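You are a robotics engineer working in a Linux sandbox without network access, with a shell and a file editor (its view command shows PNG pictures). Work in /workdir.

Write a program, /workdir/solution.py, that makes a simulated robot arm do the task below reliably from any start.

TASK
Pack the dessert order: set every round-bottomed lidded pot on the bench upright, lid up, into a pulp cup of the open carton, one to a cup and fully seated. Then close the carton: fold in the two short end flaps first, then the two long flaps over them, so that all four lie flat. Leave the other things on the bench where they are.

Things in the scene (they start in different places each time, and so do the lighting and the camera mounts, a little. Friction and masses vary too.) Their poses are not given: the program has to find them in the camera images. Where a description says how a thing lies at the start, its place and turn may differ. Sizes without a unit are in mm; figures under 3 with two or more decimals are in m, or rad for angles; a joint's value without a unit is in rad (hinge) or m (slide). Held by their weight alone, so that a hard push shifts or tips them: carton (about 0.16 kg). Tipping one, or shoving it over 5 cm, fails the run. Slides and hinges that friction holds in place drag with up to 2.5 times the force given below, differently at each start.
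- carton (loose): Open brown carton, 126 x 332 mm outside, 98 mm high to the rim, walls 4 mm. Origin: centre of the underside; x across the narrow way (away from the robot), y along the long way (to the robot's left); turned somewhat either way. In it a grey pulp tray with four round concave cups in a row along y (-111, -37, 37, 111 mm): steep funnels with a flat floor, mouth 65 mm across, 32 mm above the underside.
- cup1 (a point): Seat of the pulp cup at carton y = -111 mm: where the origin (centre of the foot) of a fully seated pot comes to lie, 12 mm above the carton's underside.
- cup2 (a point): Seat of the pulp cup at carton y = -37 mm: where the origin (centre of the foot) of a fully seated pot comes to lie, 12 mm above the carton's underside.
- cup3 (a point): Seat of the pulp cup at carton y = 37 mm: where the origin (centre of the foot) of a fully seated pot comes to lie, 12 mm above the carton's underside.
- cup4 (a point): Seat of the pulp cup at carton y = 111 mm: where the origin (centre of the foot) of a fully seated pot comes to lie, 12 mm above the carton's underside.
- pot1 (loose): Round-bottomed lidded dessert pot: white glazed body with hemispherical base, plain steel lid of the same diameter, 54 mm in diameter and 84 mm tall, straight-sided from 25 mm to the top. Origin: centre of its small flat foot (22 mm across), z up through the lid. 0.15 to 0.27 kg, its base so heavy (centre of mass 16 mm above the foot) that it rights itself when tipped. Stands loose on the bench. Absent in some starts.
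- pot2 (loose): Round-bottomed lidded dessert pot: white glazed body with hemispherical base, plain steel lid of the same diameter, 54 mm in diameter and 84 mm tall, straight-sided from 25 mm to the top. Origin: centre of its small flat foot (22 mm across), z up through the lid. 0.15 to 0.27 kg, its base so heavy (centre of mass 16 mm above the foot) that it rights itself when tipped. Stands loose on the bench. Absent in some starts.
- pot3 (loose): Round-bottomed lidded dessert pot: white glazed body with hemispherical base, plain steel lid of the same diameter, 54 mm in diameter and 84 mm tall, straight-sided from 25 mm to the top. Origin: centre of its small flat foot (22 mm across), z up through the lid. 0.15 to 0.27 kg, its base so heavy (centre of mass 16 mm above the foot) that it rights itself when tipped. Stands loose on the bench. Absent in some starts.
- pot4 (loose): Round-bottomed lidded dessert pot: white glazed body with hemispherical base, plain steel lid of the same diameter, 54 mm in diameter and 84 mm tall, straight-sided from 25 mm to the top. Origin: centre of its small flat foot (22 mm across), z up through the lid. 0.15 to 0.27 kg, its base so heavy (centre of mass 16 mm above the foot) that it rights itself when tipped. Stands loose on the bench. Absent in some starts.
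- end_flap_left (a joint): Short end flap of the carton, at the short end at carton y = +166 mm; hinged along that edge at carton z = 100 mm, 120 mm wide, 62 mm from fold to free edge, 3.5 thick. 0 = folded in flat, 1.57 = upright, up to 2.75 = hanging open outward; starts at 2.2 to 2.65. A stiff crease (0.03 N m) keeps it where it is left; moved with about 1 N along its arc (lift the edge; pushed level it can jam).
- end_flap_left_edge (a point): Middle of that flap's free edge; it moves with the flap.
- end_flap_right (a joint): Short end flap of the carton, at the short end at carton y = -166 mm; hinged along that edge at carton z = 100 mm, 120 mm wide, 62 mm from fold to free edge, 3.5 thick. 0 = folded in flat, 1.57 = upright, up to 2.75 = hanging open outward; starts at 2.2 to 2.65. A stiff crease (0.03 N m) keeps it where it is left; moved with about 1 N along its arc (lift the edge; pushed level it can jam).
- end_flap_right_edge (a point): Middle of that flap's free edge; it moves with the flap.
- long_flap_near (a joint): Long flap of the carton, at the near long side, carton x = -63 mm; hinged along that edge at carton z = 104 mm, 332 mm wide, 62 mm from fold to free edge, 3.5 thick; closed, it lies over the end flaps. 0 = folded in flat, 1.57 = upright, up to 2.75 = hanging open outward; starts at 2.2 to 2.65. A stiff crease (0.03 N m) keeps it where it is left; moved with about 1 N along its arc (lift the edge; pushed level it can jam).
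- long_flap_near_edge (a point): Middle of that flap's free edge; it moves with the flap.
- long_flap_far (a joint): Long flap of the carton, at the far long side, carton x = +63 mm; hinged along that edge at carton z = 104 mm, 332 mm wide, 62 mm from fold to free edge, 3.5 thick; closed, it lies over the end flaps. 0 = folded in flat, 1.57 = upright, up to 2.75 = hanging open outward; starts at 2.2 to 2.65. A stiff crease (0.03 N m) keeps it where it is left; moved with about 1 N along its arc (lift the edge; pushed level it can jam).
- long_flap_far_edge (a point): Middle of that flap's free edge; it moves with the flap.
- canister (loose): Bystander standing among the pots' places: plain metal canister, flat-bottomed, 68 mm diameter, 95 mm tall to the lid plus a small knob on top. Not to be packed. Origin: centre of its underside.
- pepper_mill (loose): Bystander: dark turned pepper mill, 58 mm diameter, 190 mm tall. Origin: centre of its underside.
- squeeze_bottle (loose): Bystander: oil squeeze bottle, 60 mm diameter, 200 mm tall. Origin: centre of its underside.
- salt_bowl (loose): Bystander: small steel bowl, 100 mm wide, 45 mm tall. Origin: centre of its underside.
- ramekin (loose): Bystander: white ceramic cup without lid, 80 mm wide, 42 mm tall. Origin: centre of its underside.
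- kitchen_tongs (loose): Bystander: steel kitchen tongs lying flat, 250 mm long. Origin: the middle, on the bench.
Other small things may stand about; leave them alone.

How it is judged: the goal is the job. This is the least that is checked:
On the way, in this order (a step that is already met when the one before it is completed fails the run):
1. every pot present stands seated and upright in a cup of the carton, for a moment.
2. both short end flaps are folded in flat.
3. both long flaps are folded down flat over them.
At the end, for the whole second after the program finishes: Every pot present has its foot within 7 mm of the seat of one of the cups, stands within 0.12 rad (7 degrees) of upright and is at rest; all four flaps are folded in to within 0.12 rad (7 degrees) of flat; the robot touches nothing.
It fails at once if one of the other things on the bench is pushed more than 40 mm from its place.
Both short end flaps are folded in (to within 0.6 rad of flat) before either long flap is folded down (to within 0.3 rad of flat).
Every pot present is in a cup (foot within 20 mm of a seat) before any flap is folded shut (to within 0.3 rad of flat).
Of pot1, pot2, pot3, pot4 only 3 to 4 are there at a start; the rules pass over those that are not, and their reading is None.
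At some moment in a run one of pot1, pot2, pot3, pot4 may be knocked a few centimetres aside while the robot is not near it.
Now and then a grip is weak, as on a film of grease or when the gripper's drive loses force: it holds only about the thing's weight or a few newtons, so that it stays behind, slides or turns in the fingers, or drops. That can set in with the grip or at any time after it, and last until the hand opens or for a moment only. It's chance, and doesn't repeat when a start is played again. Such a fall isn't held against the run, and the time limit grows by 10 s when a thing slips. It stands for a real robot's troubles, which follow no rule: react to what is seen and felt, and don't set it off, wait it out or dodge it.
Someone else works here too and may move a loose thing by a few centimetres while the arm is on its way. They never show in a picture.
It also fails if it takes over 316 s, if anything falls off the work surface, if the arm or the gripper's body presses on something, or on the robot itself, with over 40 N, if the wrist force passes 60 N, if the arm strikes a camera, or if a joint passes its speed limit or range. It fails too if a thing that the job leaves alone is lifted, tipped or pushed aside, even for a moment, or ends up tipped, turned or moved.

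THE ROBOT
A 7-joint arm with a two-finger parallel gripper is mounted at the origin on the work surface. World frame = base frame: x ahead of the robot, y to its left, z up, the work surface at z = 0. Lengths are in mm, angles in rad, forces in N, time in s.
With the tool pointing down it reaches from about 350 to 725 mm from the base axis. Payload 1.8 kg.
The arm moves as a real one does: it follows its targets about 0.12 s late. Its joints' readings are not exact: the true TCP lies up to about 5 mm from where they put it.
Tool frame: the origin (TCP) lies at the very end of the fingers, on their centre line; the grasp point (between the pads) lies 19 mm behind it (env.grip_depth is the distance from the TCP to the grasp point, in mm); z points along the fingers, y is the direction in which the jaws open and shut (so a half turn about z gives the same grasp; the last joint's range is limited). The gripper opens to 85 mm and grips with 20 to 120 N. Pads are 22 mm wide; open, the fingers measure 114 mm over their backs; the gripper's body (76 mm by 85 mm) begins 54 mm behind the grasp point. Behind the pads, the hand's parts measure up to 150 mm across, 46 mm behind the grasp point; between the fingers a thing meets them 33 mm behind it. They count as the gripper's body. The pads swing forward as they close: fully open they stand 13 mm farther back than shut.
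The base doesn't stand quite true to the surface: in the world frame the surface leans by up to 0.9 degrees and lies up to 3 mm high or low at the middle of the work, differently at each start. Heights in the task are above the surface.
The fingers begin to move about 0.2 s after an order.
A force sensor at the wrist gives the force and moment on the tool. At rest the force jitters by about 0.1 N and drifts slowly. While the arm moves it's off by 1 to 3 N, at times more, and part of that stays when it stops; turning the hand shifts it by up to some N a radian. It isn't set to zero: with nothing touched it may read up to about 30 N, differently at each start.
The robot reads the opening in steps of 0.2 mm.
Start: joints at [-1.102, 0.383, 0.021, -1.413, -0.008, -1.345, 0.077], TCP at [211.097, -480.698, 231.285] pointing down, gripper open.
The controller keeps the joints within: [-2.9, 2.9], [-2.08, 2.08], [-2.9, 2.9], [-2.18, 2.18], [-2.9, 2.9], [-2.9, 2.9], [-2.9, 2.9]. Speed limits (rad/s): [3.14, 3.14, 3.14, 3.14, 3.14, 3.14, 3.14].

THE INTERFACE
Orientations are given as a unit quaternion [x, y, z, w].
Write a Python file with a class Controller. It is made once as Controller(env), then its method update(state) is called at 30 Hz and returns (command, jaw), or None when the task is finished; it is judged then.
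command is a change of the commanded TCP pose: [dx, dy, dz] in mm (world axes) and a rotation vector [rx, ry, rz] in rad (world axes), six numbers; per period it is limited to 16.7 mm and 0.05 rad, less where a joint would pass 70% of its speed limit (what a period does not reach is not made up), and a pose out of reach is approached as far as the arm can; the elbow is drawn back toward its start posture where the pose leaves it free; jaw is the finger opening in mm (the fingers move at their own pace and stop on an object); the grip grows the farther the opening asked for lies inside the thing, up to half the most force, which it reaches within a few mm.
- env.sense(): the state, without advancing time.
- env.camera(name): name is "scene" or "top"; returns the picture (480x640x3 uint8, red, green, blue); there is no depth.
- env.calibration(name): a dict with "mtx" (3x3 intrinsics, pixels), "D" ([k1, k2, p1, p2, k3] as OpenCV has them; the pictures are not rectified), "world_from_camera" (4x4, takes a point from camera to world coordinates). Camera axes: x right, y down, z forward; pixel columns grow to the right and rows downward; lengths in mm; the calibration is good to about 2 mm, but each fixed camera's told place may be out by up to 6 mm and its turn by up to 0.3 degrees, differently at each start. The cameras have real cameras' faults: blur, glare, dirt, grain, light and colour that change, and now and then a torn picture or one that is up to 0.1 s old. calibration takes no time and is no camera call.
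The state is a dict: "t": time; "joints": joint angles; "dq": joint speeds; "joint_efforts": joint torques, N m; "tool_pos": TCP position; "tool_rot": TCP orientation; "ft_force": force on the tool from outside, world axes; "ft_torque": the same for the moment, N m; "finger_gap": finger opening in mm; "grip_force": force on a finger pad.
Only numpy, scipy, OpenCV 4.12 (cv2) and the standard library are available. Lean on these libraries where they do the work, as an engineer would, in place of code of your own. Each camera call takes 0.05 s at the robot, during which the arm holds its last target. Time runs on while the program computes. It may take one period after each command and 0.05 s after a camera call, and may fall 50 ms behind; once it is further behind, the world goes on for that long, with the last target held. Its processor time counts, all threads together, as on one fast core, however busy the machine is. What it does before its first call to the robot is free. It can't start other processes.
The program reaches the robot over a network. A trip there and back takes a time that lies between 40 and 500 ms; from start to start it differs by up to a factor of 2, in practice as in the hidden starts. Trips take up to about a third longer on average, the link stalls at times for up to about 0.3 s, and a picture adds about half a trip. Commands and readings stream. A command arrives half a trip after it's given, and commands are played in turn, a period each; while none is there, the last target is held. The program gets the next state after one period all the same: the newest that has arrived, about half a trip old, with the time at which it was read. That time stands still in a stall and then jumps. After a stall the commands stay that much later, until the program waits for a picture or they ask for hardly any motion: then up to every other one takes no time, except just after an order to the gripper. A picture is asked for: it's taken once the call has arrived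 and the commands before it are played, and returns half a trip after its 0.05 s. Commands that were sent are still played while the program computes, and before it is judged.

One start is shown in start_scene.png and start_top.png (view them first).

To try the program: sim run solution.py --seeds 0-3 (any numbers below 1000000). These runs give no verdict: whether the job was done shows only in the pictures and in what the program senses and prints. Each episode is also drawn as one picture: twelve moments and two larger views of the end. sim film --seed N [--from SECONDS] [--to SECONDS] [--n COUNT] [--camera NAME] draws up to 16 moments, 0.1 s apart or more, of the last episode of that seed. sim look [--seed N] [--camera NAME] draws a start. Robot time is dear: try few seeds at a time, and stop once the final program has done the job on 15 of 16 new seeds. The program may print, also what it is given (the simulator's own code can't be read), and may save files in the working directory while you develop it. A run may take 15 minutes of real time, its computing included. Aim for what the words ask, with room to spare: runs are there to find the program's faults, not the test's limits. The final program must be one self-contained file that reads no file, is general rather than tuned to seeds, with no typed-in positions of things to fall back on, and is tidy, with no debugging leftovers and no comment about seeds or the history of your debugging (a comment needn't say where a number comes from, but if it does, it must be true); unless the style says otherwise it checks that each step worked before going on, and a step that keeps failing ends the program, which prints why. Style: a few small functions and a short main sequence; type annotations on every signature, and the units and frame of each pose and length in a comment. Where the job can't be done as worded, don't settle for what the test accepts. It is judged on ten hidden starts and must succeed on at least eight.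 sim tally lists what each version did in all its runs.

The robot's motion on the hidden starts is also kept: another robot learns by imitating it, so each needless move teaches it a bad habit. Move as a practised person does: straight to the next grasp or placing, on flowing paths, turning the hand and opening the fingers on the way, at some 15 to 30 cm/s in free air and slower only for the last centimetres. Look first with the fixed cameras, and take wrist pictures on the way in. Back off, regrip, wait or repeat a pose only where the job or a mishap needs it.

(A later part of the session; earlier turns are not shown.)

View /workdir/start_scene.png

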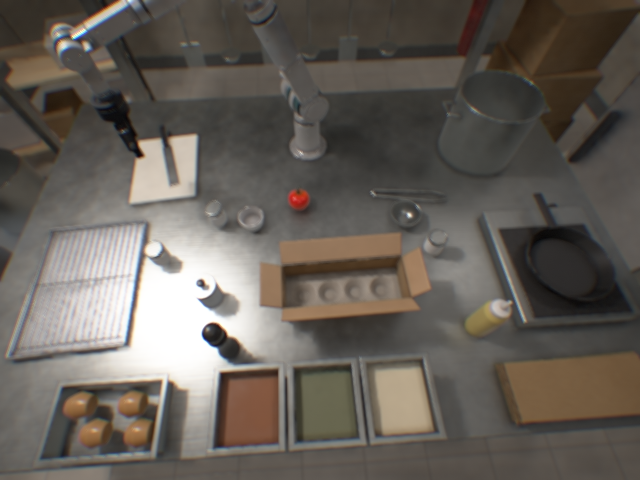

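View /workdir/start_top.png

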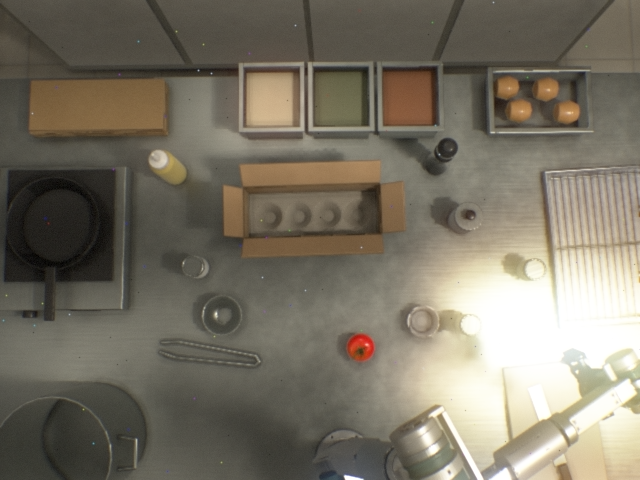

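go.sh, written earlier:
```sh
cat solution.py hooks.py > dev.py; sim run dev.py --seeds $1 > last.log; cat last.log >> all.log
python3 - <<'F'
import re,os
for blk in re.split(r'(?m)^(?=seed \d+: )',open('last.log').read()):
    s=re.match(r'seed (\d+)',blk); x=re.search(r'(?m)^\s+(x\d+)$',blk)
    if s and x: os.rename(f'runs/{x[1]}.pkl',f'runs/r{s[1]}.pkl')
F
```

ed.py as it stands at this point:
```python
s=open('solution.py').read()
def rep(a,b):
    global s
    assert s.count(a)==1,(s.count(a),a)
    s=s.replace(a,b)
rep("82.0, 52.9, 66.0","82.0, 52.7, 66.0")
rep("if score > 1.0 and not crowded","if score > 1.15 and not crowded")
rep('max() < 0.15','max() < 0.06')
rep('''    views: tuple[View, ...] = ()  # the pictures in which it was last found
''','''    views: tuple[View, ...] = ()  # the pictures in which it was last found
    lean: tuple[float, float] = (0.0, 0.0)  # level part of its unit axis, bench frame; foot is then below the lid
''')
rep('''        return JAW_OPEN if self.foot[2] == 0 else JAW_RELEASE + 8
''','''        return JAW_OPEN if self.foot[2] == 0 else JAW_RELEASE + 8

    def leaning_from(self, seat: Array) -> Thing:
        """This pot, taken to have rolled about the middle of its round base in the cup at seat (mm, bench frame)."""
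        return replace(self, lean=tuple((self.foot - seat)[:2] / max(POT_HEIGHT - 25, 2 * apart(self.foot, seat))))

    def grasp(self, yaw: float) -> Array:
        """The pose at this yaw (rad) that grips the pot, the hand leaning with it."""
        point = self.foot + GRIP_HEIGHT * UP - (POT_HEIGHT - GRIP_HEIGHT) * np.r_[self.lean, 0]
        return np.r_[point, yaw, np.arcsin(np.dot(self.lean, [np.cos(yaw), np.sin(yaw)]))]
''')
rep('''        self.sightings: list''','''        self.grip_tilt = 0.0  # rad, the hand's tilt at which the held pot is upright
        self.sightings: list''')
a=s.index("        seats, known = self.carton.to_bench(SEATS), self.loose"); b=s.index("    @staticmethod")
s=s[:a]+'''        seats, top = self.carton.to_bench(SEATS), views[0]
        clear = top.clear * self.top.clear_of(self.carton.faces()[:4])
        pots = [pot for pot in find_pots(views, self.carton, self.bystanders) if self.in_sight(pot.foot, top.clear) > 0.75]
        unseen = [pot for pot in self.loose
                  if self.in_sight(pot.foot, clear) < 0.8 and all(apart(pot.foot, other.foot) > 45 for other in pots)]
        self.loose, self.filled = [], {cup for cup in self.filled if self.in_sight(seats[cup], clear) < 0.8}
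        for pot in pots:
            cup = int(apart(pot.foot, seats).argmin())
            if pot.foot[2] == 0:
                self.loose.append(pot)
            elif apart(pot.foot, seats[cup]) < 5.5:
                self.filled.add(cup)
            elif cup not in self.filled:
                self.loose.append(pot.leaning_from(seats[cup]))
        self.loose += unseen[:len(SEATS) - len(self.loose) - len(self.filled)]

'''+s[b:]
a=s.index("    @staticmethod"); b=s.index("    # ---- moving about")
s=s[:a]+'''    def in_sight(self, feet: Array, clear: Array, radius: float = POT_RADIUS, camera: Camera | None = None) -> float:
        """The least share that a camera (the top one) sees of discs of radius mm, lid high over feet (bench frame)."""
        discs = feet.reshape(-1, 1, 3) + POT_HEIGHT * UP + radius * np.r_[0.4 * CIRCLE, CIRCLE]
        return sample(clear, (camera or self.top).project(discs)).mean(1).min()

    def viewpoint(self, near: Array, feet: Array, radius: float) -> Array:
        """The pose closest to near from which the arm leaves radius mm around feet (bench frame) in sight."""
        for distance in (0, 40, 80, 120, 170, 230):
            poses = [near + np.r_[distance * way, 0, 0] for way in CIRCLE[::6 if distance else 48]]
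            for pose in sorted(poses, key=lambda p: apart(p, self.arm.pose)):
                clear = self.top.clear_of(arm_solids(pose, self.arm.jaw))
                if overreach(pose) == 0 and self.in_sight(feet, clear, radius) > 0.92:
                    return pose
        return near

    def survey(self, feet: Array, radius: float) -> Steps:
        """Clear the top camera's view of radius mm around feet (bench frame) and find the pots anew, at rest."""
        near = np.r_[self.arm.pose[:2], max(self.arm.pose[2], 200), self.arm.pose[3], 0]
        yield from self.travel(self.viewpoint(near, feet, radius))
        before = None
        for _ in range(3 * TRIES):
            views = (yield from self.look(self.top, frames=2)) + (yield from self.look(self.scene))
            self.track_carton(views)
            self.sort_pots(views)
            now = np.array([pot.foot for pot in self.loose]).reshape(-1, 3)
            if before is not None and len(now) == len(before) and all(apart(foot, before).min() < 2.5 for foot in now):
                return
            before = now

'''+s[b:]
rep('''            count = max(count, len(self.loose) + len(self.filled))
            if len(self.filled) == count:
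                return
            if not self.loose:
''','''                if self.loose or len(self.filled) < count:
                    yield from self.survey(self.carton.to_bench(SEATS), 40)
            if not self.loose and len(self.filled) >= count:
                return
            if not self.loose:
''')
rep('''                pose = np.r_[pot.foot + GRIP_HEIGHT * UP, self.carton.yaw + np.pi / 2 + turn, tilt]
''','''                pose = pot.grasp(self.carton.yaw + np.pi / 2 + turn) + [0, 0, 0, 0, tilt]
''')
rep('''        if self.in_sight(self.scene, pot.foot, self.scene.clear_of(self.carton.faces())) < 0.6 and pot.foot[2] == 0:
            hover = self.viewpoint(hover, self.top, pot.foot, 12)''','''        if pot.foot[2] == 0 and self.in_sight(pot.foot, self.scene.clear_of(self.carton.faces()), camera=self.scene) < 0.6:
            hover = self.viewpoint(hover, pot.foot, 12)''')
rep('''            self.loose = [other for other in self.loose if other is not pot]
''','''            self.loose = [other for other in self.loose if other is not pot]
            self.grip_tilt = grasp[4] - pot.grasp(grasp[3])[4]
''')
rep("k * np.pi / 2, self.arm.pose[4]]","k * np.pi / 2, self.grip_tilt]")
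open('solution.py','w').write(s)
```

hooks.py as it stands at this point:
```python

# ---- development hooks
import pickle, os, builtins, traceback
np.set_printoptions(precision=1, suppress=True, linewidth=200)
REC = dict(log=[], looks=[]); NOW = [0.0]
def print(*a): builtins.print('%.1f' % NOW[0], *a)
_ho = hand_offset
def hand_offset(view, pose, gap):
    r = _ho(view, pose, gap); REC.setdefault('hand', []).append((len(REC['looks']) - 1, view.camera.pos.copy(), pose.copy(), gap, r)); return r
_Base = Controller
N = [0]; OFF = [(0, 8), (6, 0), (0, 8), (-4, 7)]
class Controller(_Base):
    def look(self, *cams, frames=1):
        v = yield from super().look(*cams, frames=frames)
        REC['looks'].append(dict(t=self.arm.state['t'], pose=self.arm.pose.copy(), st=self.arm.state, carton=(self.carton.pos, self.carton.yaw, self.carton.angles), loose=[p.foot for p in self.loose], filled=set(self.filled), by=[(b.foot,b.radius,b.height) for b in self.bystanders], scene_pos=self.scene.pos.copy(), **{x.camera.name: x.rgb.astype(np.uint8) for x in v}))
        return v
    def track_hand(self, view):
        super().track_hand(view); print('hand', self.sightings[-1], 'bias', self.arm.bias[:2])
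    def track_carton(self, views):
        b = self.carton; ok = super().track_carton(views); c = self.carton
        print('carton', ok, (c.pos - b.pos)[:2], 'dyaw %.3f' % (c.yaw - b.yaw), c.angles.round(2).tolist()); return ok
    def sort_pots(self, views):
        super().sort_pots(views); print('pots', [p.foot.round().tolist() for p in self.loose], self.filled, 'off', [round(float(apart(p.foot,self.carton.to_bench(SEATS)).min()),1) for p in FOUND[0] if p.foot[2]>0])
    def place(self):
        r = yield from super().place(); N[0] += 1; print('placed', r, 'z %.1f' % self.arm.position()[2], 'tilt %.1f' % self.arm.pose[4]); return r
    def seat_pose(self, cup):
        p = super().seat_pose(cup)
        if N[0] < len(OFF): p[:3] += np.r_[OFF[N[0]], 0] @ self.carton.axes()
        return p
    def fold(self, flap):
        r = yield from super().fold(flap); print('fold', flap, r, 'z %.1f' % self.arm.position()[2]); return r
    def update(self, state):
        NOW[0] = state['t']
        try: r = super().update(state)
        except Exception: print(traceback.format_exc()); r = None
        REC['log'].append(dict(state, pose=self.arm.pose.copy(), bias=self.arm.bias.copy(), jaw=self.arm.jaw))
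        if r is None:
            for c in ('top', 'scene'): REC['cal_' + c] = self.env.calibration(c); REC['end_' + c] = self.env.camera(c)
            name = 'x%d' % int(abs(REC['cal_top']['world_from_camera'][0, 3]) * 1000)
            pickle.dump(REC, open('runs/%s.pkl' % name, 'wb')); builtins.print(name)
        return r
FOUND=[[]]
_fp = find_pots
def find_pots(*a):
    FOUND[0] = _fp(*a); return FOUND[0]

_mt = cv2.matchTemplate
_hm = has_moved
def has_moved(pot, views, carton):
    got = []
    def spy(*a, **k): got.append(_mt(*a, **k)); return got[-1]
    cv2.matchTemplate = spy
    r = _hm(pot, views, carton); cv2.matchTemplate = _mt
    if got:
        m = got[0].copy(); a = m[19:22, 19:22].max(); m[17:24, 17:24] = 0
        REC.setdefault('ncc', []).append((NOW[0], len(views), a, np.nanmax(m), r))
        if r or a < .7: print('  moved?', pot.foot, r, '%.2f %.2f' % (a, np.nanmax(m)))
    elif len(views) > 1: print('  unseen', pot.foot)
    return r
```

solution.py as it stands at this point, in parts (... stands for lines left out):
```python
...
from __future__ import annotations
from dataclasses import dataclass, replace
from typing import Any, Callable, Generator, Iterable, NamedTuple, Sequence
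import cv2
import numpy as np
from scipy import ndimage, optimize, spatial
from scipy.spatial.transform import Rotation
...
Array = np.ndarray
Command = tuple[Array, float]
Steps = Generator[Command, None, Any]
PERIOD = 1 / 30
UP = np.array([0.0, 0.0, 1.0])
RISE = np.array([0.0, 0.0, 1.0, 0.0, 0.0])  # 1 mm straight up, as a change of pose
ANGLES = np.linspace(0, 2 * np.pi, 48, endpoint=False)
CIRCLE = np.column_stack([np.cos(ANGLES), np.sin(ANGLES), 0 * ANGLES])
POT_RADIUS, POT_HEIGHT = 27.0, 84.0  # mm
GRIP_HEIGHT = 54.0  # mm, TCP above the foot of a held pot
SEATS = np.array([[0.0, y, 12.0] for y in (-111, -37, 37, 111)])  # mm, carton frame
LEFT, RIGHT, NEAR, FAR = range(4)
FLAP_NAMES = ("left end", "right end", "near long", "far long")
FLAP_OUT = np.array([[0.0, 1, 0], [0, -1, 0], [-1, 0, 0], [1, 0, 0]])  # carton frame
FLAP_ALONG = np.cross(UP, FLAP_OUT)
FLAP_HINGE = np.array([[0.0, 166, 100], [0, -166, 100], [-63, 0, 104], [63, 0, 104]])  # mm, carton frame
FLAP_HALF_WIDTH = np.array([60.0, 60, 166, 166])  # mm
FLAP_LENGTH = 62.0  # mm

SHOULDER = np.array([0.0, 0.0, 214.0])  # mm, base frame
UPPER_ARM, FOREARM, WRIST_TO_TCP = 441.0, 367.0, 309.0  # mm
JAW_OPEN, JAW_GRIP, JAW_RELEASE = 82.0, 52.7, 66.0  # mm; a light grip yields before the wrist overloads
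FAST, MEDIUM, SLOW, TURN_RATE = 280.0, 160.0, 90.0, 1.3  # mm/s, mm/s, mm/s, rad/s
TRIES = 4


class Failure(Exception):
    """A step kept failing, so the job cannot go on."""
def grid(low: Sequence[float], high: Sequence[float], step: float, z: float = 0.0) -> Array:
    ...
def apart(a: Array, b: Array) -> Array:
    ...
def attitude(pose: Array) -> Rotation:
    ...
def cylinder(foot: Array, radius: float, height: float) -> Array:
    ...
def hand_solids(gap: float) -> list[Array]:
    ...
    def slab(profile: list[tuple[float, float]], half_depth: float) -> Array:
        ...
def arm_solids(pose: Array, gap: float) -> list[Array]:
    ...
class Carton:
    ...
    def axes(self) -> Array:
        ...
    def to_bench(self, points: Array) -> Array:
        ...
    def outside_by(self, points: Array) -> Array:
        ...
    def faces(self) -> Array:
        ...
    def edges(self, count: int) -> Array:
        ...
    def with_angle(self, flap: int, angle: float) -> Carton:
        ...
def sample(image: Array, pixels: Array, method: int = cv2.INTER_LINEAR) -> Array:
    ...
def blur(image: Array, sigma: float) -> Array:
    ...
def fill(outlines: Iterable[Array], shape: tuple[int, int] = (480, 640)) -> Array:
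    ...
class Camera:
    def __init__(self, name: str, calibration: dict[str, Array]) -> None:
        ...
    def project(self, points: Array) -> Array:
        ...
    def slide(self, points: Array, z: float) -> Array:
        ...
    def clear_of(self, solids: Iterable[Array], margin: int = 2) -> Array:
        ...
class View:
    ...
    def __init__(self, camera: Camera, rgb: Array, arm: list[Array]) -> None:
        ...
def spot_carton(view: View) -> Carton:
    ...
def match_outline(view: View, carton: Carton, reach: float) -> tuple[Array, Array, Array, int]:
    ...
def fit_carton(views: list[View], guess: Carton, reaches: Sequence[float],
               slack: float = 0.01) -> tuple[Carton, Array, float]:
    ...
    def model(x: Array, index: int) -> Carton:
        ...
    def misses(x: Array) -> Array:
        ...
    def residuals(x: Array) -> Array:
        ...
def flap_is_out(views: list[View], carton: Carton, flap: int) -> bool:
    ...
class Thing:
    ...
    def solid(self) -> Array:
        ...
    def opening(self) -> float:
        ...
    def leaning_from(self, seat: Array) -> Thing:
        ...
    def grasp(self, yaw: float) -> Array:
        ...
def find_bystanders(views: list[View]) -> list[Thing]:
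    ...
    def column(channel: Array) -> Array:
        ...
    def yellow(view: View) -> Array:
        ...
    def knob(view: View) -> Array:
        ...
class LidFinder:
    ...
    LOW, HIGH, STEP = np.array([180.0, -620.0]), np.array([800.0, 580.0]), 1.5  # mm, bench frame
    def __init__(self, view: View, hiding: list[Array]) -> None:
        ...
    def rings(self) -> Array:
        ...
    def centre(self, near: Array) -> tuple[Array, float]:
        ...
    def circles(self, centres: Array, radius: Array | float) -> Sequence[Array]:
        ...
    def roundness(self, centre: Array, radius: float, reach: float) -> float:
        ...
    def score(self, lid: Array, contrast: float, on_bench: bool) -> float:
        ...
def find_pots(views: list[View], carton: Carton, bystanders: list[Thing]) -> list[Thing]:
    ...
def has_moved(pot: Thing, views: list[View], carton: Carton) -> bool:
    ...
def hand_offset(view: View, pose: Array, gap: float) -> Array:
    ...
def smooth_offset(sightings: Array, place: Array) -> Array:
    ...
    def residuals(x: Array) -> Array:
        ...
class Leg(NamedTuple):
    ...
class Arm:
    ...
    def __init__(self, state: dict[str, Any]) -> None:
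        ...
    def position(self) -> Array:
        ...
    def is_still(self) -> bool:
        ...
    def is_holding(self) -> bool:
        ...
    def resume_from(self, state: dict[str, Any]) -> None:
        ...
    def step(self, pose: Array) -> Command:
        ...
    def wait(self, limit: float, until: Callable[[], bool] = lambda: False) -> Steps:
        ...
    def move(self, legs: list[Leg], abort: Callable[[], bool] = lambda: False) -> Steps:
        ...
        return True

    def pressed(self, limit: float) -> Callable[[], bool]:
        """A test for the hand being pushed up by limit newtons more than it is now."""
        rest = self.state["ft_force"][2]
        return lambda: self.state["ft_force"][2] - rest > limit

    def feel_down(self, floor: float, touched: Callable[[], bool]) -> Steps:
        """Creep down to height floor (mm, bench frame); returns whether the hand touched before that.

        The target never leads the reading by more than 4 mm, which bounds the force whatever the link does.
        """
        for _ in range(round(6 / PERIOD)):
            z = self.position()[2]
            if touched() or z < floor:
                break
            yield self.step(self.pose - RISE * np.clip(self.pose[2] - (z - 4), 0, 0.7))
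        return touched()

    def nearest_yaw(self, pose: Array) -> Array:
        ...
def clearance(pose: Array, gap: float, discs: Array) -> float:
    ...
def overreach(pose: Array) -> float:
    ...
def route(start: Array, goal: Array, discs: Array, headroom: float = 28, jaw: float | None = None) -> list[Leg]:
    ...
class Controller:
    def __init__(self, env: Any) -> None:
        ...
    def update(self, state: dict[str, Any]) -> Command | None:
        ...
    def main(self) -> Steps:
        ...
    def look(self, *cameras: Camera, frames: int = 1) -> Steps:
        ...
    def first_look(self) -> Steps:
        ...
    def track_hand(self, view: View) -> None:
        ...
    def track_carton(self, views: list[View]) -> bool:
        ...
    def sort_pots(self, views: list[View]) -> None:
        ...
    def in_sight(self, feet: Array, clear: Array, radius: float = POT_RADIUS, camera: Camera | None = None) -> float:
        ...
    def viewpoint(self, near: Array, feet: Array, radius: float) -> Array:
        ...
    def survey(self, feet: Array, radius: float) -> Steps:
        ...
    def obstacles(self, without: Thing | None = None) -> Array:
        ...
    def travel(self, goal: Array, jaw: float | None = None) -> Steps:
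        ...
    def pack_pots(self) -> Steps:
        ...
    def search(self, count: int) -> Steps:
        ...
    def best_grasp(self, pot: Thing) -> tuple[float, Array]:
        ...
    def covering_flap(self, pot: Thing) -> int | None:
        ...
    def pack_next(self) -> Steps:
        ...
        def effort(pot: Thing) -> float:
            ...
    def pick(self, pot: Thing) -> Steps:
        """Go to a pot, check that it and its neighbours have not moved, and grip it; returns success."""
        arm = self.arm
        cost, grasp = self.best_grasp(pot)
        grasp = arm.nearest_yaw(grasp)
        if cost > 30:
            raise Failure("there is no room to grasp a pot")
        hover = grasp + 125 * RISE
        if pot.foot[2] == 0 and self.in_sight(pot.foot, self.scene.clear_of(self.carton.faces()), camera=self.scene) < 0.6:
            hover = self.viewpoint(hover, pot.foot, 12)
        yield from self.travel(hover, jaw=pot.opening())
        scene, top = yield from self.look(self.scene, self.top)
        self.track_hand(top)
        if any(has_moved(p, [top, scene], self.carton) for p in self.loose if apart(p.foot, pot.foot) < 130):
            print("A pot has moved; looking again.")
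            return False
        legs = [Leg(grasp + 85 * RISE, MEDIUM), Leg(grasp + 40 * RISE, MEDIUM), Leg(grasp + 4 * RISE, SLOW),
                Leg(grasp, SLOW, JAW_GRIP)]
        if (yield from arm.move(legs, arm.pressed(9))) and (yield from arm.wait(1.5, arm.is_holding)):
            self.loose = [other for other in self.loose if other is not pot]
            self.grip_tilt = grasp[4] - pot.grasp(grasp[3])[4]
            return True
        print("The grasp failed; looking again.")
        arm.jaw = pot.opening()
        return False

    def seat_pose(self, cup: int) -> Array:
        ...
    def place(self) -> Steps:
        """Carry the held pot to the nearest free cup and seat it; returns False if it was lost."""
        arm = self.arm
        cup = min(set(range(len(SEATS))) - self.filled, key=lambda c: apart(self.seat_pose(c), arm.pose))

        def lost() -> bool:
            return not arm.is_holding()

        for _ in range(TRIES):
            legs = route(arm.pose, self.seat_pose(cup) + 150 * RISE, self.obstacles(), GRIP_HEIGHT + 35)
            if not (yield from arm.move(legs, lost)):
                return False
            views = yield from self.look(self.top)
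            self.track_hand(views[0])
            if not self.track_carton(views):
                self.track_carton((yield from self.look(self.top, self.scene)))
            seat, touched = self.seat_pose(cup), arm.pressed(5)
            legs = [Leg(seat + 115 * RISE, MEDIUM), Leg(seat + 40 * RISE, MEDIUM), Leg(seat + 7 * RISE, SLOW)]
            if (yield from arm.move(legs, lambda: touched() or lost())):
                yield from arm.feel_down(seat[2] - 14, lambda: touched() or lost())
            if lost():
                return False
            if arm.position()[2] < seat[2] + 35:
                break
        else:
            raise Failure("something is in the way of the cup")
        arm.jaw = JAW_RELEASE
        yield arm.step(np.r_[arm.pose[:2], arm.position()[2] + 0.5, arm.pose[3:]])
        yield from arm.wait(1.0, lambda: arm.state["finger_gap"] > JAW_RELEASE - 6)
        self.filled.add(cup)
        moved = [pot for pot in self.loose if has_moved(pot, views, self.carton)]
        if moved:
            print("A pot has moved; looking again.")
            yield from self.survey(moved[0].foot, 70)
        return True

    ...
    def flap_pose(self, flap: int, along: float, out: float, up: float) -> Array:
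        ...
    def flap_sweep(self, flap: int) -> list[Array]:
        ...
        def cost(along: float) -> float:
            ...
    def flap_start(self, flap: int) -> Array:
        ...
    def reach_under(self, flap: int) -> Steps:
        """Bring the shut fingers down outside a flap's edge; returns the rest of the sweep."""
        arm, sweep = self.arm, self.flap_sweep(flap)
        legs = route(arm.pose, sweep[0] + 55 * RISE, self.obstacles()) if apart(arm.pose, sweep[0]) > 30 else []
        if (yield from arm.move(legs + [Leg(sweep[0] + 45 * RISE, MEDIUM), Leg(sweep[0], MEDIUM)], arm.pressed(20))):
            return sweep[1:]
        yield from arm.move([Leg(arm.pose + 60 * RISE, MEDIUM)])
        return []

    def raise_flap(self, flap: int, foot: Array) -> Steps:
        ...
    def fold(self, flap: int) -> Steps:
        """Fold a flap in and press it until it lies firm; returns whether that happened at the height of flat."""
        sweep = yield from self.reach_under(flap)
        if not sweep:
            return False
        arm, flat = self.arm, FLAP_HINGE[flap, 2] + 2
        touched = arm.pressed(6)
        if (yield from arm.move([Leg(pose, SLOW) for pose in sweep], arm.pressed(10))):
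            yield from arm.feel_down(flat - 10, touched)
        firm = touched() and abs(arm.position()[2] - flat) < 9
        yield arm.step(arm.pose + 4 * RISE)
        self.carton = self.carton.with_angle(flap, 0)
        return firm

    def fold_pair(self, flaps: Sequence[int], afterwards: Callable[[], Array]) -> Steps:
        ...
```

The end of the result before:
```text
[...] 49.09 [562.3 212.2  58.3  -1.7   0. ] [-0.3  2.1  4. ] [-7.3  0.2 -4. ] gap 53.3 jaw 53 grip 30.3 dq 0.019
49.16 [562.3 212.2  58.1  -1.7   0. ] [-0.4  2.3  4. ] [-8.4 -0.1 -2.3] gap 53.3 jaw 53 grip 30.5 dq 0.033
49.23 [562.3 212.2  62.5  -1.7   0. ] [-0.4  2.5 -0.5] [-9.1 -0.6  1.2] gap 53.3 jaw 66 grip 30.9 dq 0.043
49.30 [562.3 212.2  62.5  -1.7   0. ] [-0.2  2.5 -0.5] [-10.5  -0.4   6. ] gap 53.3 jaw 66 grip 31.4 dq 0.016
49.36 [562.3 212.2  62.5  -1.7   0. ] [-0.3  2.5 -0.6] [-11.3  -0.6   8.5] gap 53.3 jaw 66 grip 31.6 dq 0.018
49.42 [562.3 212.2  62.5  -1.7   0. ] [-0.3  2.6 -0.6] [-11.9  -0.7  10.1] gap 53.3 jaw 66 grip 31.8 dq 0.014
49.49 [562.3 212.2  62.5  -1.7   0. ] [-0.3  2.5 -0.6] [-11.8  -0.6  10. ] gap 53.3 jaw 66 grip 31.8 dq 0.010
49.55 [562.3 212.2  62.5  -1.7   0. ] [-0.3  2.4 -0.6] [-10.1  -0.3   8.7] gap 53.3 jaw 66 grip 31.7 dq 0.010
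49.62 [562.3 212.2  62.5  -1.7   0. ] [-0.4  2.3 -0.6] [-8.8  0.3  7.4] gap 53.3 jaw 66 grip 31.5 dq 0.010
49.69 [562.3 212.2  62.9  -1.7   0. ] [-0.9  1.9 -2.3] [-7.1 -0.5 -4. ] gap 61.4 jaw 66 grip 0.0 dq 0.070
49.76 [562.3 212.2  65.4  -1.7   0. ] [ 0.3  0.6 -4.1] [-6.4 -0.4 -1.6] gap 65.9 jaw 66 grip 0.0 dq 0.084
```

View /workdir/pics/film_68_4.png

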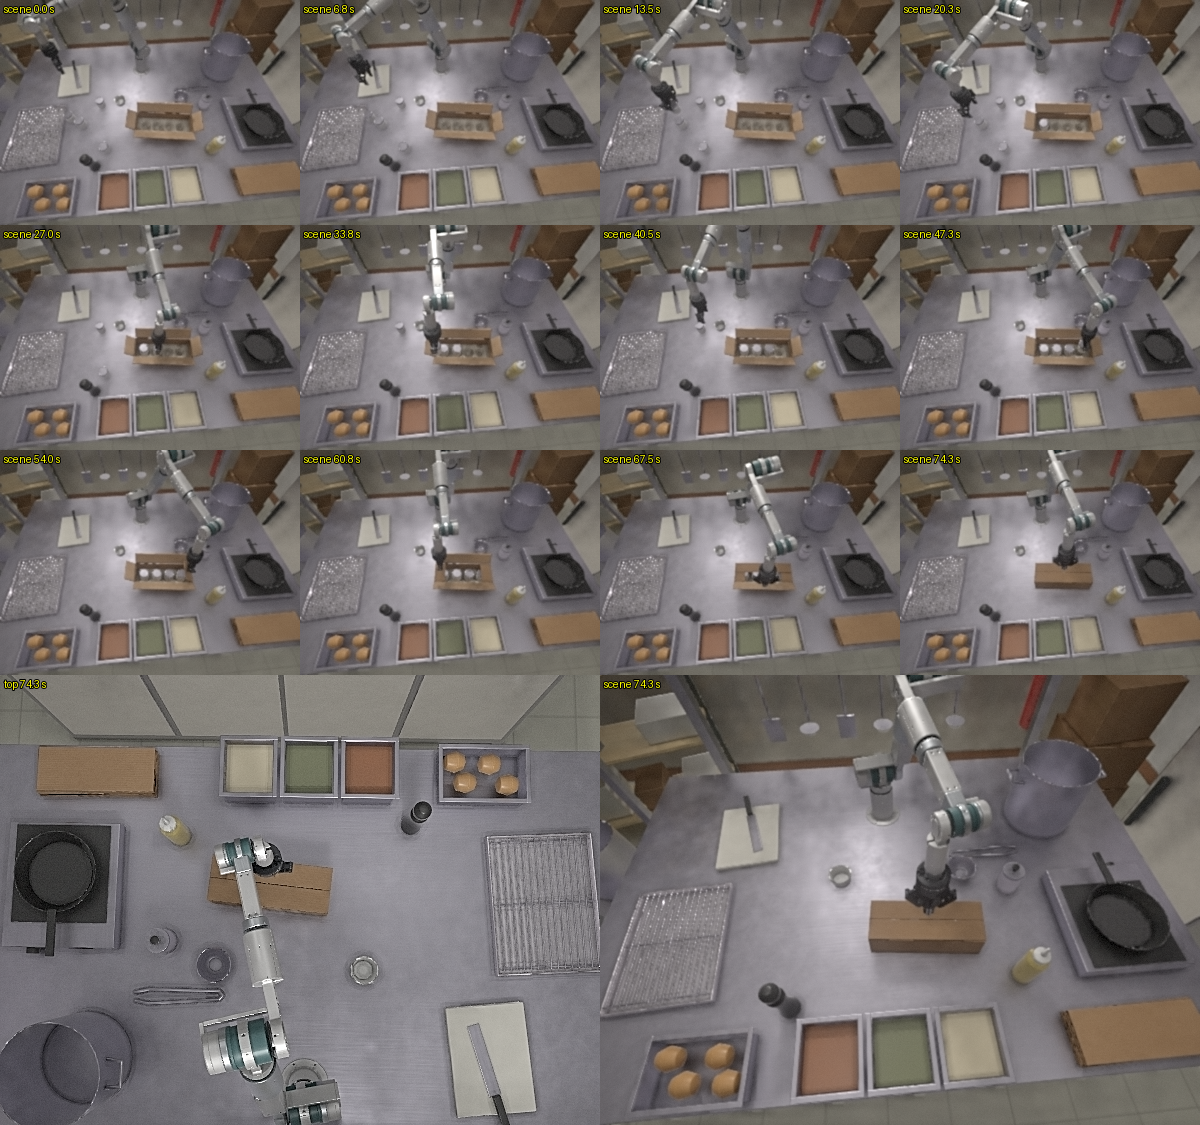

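```bash
cd /workdir && python3 - <<'F'
import pickle,numpy as np
np.set_printoptions(precision=1,suppress=True,linewidth=200)
for s in (0,1,2,3,4):
    R=pickle.load(open(f'runs/r{s}.pkl','rb'));L=R['log']
    f=np.array([l['ft_force'] for l in L]); f=f-np.median(f,0); n=np.linalg.norm(f,axis=1)
    g=np.array([l['grip_force'] for l in L]); gap=np.array([l['finger_gap'] for l in L])
    m=(g>3)&(gap>50); print('seed',s,'grip',np.percentile(g[m],[10,50,90]),np.median(gap[m]))
    for k in range(4):
        i=n.argmax(); l=L[i]; print('  %.1f'%l['t'],f[i],'grip %.1f gap %.1f'%(l['grip_force'],l['finger_gap']),l['pose']); n[max(i-40,0):i+40]=0
F
```

```text
seed 0 grip [37.1 43.5 44.5] 52.800000000000004
  67.6 [-7.  -1.6 12.2] grip 6.0 gap -0.0 [594.  160.7 107.7  -0.1   0. ]
  56.6 [-0.4  1.6 12.2] grip 6.1 gap 0.0 [555.2  36.5 102.9  -1.7   0. ]
  9.3 [-3.7  1.3 11.5] grip 44.8 gap 52.8 [552.3  56.3  69.6  -1.7   0. ]
  45.5 [-3.9 -1.9  9.2] grip 38.0 gap 52.6 [574.9 275.4  66.6  -1.7   0. ]
seed 1 grip [20.6 21.9 40.9] 53.28
  25.2 [10.7  0.  27.4] grip 14.0 gap 56.3 [603.9 -89.1  95.4   1.4   0. ]
  55.5 [ 3.6  0.3 11.9] grip 20.3 gap 53.3 [597.9 -87.1  67.2   1.4   0. ]
  34.6 [-3.9  0.3 11.6] grip 22.8 gap 53.3 [597.2 -24.   66.5   1.8   0. ]
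  84.0 [-1.3  5.   9.4] grip 21.8 gap 53.3 [562.2 130.5  84.3   1.7   0. ]
seed 2 grip [20.  20.7 20.9] 53.28
  51.3 [-2.   3.  17.5] grip 8.7 gap -0.0 [460.2 -41.7 116.7   0.9   0. ]
  8.2 [-4.2  1.7 14.3] grip 21.7 gap 53.3 [471.7 -27.4  70.1  -2.2   0. ]
  20.1 [-3.2  1.4 14. ] grip 21.3 gap 53.3 [514.4  32.   71.5  -2.2   0. ]
  62.5 [-3.9  1.8 12.6] grip 6.2 gap 0.0 [558.2  45.9 108.3  -0.6   0. ]
seed 3 grip [20.1 21.3 60.2] 53.28
  65.2 [-7.4 -1.7 31.3] grip 11.2 gap 74.1 [531.7 148.2  74.2   0.3   0. ]
  52.8 [ 0.2  2.7 27.6] grip 14.1 gap 74.1 [533.8 150.6  85.7   0.1   0. ]
  57.0 [-1.7  1.6 26.1] grip 12.8 gap 74.1 [535.2 150.8  94.9   0.1   0. ]
  61.1 [-1.2  1.3 24.3] grip 9.9 gap 74.1 [534.1 150.6  74.1   0.1   0. ]
seed 4 grip [27.9 29.3 30.3] 53.28
  17.9 [-4.3  2.9 15. ] grip 30.8 gap 53.3 [535.6  -3.4  65.   -1.7   0. ]
  38.0 [-3.5 -4.9 13. ] grip 29.3 gap 53.3 [551.  145.8  67.1  -1.7   0. ]
  49.5 [-4.6 -0.4 12.8] grip 31.8 gap 53.3 [562.3 212.2  62.5  -1.7   0. ]
  60.4 [-1.5  2.4 12.9] grip 6.3 gap 0.0 [536.2 -27.1 107.1  -1.7   0. ]
```

```bash
cd /workdir && cat > ed.py <<'F'
s=open('solution.py').read()
def rep(a,b):
    global s
    assert s.count(a)==1,(s.count(a),a)
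    s=s.replace(a,b)
rep("82.0, 52.7, 66.0","82.0, 52.9, 66.0")
rep('''    def feel_down(''','''    def relax(self) -> Steps:
        """Draw the target back to where the hand is, so that it stops pressing."""
        goal = np.r_[self.position() + UP, self.pose[3:]]
        for pose in np.linspace(self.pose, goal, 2 + int(np.linalg.norm(goal - self.pose) / 15))[1:]:
            yield self.step(pose)

    def feel_down(''')
rep('''        yield arm.step(np.r_[arm.pose[:2], arm.position()[2] + 0.5, arm.pose[3:]])
''','')
rep('''            if lost():
                return False
            if arm.position()[2] <''','''            yield from arm.relax()
            if lost():
                return False
            if arm.position()[2] <''')
rep('''        arm.jaw = pot.opening()
        return False''','''        arm.jaw = pot.opening()
        yield from arm.relax()
        return False''')
rep('''        yield from arm.move([Leg(arm.pose + 60 * RISE, MEDIUM)])''','''        yield from arm.relax()
        yield from arm.move([Leg(arm.pose + 60 * RISE, MEDIUM)])''')
rep('''        yield arm.step(arm.pose + 4 * RISE)
''','''        yield from arm.relax()
''')
open('solution.py','w').write(s)
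s=open('hooks.py').read()
s=s.replace("OFF = [(0, 8), (6, 0), (0, 8), (-4, 7)]","OFF = [(0, 0), (0, 0), (0, 13), (11, 0)]; HI = [15, 24]")
s=s.replace("    def fold(self, flap):","""    def best_grasp(self, pot):
        c, p = super().best_grasp(pot)
        if N[0] < len(HI): p = p + HI[N[0]] * RISE
        return c, p
    def pick(self, pot):
        print('pick', pot.foot, np.array(pot.lean) * 59, 'cost %.1f' % self.best_grasp(pot)[0], self.best_grasp(pot)[1][3:].round(2).tolist())
        return (yield from super().pick(pot))
    def fold(self, flap):""")
open('hooks.py','w').write(s)
F
python3 ed.py; bash go.sh 5; cat last.log
```

```text
seed 5: stopped at 86.07 s: the program stopped with an error, or used up its computing time (86.07 s, 5.44 s of it while the program computed)
  peaks (forces smoothed over 0.04 s; joint_speed as a share of its limit): {'wrist_N': 21.44, 'joint_speed': 0.23}; upsets: ['pot4 knocked at 57.9 s']
  printed:
    Traceback (most recent call last):
      File "/workdir/dev.py", line 976, in update
        pickle.dump(REC, open('runs/%s.pkl' % name, 'wb')); builtins.print(name)
        ~~~~~~~~~~~^^^^^^^^^^^^^^^^^^^^^^^^^^^^^^^^^^^^^^^
    OSError: [Errno 27] File too large
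    0.0 hand [ 216.9 -475.5   -4.7   -1.8] bias [-4.6 -1.8]
    0.0 pots [[378.0, 355.0, 0.0], [602.0, -224.0, 0.0], [411.0, -337.0, 0.0], [504.0, -390.0, 0.0]] set() off []
    0.0 pick [ 504.5 -390.     0. ] [0. 0.] cost 0.0 [1.79, 0.0]
    2.9 hand [ 504.  -392.4   -2.4   -0.5] bias [-3.1 -0.8]
    7.3 hand [623.9  -9.9   0.4  -1.6] bias [-0.6 -1.3]
    7.3 carton True [-0.3 -0.2] dyaw -0.002 [2.64, 2.27, 2.62, 2.38]
    9.2 placed True z 83.7 tilt 0.0
    9.2 pick [ 601.5 -223.5    0. ] [0. 0.] cost 0.0 [1.79, 0.0]
    11.2 hand [ 603.5 -218.1   -3.5   -4. ] bias [-2.4 -2.1]
    14.4 The grasp failed; looking again.
    15.9 carton True [ 0.2 -0.1] dyaw 0.003 [2.62, 2.28, 2.61, 2.4]
    15.9 pots [[378.0, 355.0, 0.0], [602.0, -224.0, 0.0], [411.0, -337.0, 0.0]] {0} off [3.8]
    15.9 carton True [ 0.3 -0.1] dyaw -0.000 [2.63, 2.27, 2.62, 2.39]
    15.9 pots [[378.0, 355.0, 0.0], [602.0, -223.0, 0.0], [411.0, -337.0, 0.0]] {0} off [2.7]
    15.9 pick [ 411. -337.    0.] [0. 0.] cost 0.0 [1.8, 0.0]
    18.4 hand [ 413.7 -334.7   -0.9    2. ] bias [-2.3 -1.4]
    21.6 The grasp failed; looking again.
    22.9 carton True [-0.2  0.1] dyaw 0.000 [2.63, 2.28, 2.62, 2.4]
    22.9 pots [[378.0, 355.0, 0.0], [602.0, -224.0, 0.0], [411.0, -338.0, 0.0]] {0} off [3.1]
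    22.9 carton True [-0.  0.] dyaw 0.000 [2.62, 2.28, 2.62, 2.4]
    22.9 pots [[378.0, 354.0, 0.0], [602.0, -225.0, 0.0], [410.0, -338.0, 0.0]] {0} off [2.8]
    22.9 pick [ 410.5 -337.5    0. ] [0. 0.] cost 0.0 [1.8, 0.0]
    25.4 hand [ 412.  -336.1   -2.3    0.7] bias [-2.2 -0.4]
    28.5 The grasp failed; looking again.
    29.8 carton True [0.  0.2] dyaw 0.001 [2.61, 2.28, 2.62, 2.4]
    29.8 pots [[378.0, 354.0, 0.0], [602.0, -224.0, 0.0], [410.0, -338.0, 0.0]] {0} off [3.0]
    29.8 carton True [ 0.  -0.1] dyaw -0.000 [2.61, 2.28, 2.62, 2.4]
    29.8 pots [[378.0, 354.0, 0.0], [602.0, -224.0, 0.0], [410.0, -338.0, 0.0]] {0} off [2.9]
    29.8 pick [ 410.5 -337.5    0. ] [0. 0.] cost 0.0 [1.8, 0.0]
    32.1 hand [ 412.2 -337.2   -2.2    1. ] bias [-2.2  0.1]
    35.3 The grasp failed; looking again.
    36.4 carton True [ 0.1 -0. ] dyaw 0.000 [2.61, 2.28, 2.62, 2.4]
    36.4 pots [[378.0, 354.0, 0.0], [602.0, -224.0, 0.0], [410.0, -338.0, 0.0]] {0} off [2.8]
    36.4 carton True [-0.1  0. ] dyaw 0.000 [2.61, 2.28, 2.62, 2.4]
    36.4 pots [[378.0, 354.0, 0.0], [602.0, -224.0, 0.0], [411.0, -338.0, 0.0]] {0} off [3.0]
    36.4 pick [ 411.  -337.5    0. ] [0. 0.] cost 0.0 [1.8, 0.0]
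    38.9 hand [ 412.5 -337.4   -2.2    1.5] bias [-2.2  0.4]
    42.1 The grasp failed; looking again.
    43.5 carton True [0.  0.3] dyaw -0.001 [2.62, 2.28, 2.62, 2.4]
    43.5 pots [[378.0, 354.0, 0.0], [602.0, -224.0, 0.0], [410.0, -338.0, 0.0]] {0} off [3.1]
    43.5 carton True [-0.1 -0.2] dyaw 0.000 [2.62, 2.28, 2.62, 2.4]
    43.5 pots [[378.0, 356.0, 0.0], [602.0, -224.0, 0.0], [411.0, -338.0, 0.0]] {0} off [3.0]
    43.5 pick [ 411.  -337.5    0. ] [0. 0.] cost 0.0 [1.8, 0.0]
    45.7 hand [ 412.3 -337.8   -2.2    1.1] bias [-2.2  0.6]
    48.9 The grasp failed; looking again.
    50.2 carton True [-0.1 -0.2] dyaw -0.001 [2.63, 2.27, 2.62, 2.4]
    50.2 pots [[378.0, 354.0, 0.0], [602.0, -224.0, 0.0], [410.0, -338.0, 0.0]] {0} off [2.7]
    50.2 carton True [0.2 0.2] dyaw 0.001 [2.62, 2.28, 2.62, 2.4]
    50.2 pots [[378.0, 354.0, 0.0], [602.0, -224.0, 0.0], [410.0, -338.0, 0.0]] {0} off [2.9]
    50.2 pick [ 410.5 -337.5    0. ] [0. 0.] cost 0.0 [1.8, 0.0]
    52.5 hand [ 412.1 -337.8   -2.2    0.6] bias [-2.2  0.6]
    55.7 The grasp failed; looking again.
    57.3 carton True [-0.1  0.1] dyaw 0.000 [2.61, 2.28, 2.62, 2.4]
    57.3 pots [[378.0, 354.0, 0.0], [602.0, -224.0, 0.0], [410.0, -338.0, 0.0]] {0} off [3.0]
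    57.3 carton True [0.3 0.1] dyaw 0.001 [2.61, 2.29, 2.62, 2.4]
    57.3 pots [[378.0, 354.0, 0.0], [602.0, -224.0, 0.0], [410.0, -338.0, 0.0]] {0} off [4.0]
    57.3 pick [ 410.5 -337.5    0. ] [0. 0.] cost 0.0 [1.8, 0.0]
    59.3 hand [ 412.3 -337.9   -2.2    1.3] bias [-2.2  0.7]
    62.5 The grasp failed; looking again.
    63.6 carton True [-0.2 -0.2] dyaw -0.001 [2.61, 2.28, 2.62, 2.4]
    63.6 pots [[394.0, 320.0, 0.0], [602.0, -224.0, 0.0], [410.0, -338.0, 0.0]] {0} off [2.9]
    63.6 carton True [ 0.1 -0. ] dyaw 0.001 [2.61, 2.28, 2.62, 2.4]
    63.6 pots [[394.0, 320.0, 0.0], [602.0, -225.0, 0.0], [410.0, -338.0, 0.0]] {0} off [4.0]
    63.6 pick [ 410.5 -337.5    0. ] [0. 0.] cost 0.0 [1.8, 0.0]
    66.1 hand [ 412.  -338.    -2.2    1.4] bias [-2.2  0.8]
    69.2 The grasp failed; looking again.
    70.5 carton True [-0.3  0.1] dyaw -0.000 [2.6, 2.28, 2.62, 2.4]
    70.5 pots [[394.0, 320.0, 0.0], [602.0, -224.0, 0.0], [411.0, -336.0, 0.0]] {0} off [3.0]
    70.5 carton True [ 0. -0.] dyaw -0.000 [2.6, 2.29, 2.62, 2.4]
    70.5 pots [[394.0, 320.0, 0.0], [602.0, -224.0, 0.0], [410.0, -338.0, 0.0]] {0} off [3.0]
    70.5 pick [ 410.5 -337.5    0. ] [0. 0.] cost 0.0 [1.8, 0.0]
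    72.9 hand [ 412.3 -338.    -2.9    0.8] bias [-2.3  0.8]
    76.1 The grasp failed; looking again.
    77.3 carton True [ 0.2 -0. ] dyaw 0.000 [2.6, 2.28, 2.62, 2.4]
    77.3 pots [[394.0, 320.0, 0.0], [602.0, -223.0, 0.0], [410.0, -338.0, 0.0]] {0} off [2.9]
    77.3 carton True [-0.   0.1] dyaw -0.000 [2.61, 2.28, 2.62, 2.39]
    77.3 pots [[394.0, 319.0, 0.0], [602.0, -224.0, 0.0], [410.0, -338.0, 0.0]] {0} off [4.0]
    77.3 pick [ 410.5 -337.5    0. ] [0. 0.] cost 0.0 [1.8, 0.0]
    79.7 hand [ 412.  -338.1   -2.3    0.8] bias [-2.3  0.8]
    82.9 The grasp failed; looking again.
    84.1 carton True [-0.  -0.1] dyaw 0.000 [2.61, 2.28, 2.62, 2.4]
    84.1 pots [[394.0, 320.0, 0.0], [602.0, -224.0, 0.0], [410.0, -338.0, 0.0]] {0} off [2.9]
    84.1 carton True [-0.1  0. ] dyaw -0.001 [2.61, 2.28, 2.62, 2.4]
    84.1 pots [[394.0, 319.0, 0.0], [602.0, -224.0, 0.0], [410.0, -338.0, 0.0]] {0} off [4.1]
    84.1 Stopped: only 1 of 4 pots could be seated
seed 5 drawn, picture: /workdir/pics/film_69_5.png
1 run
```

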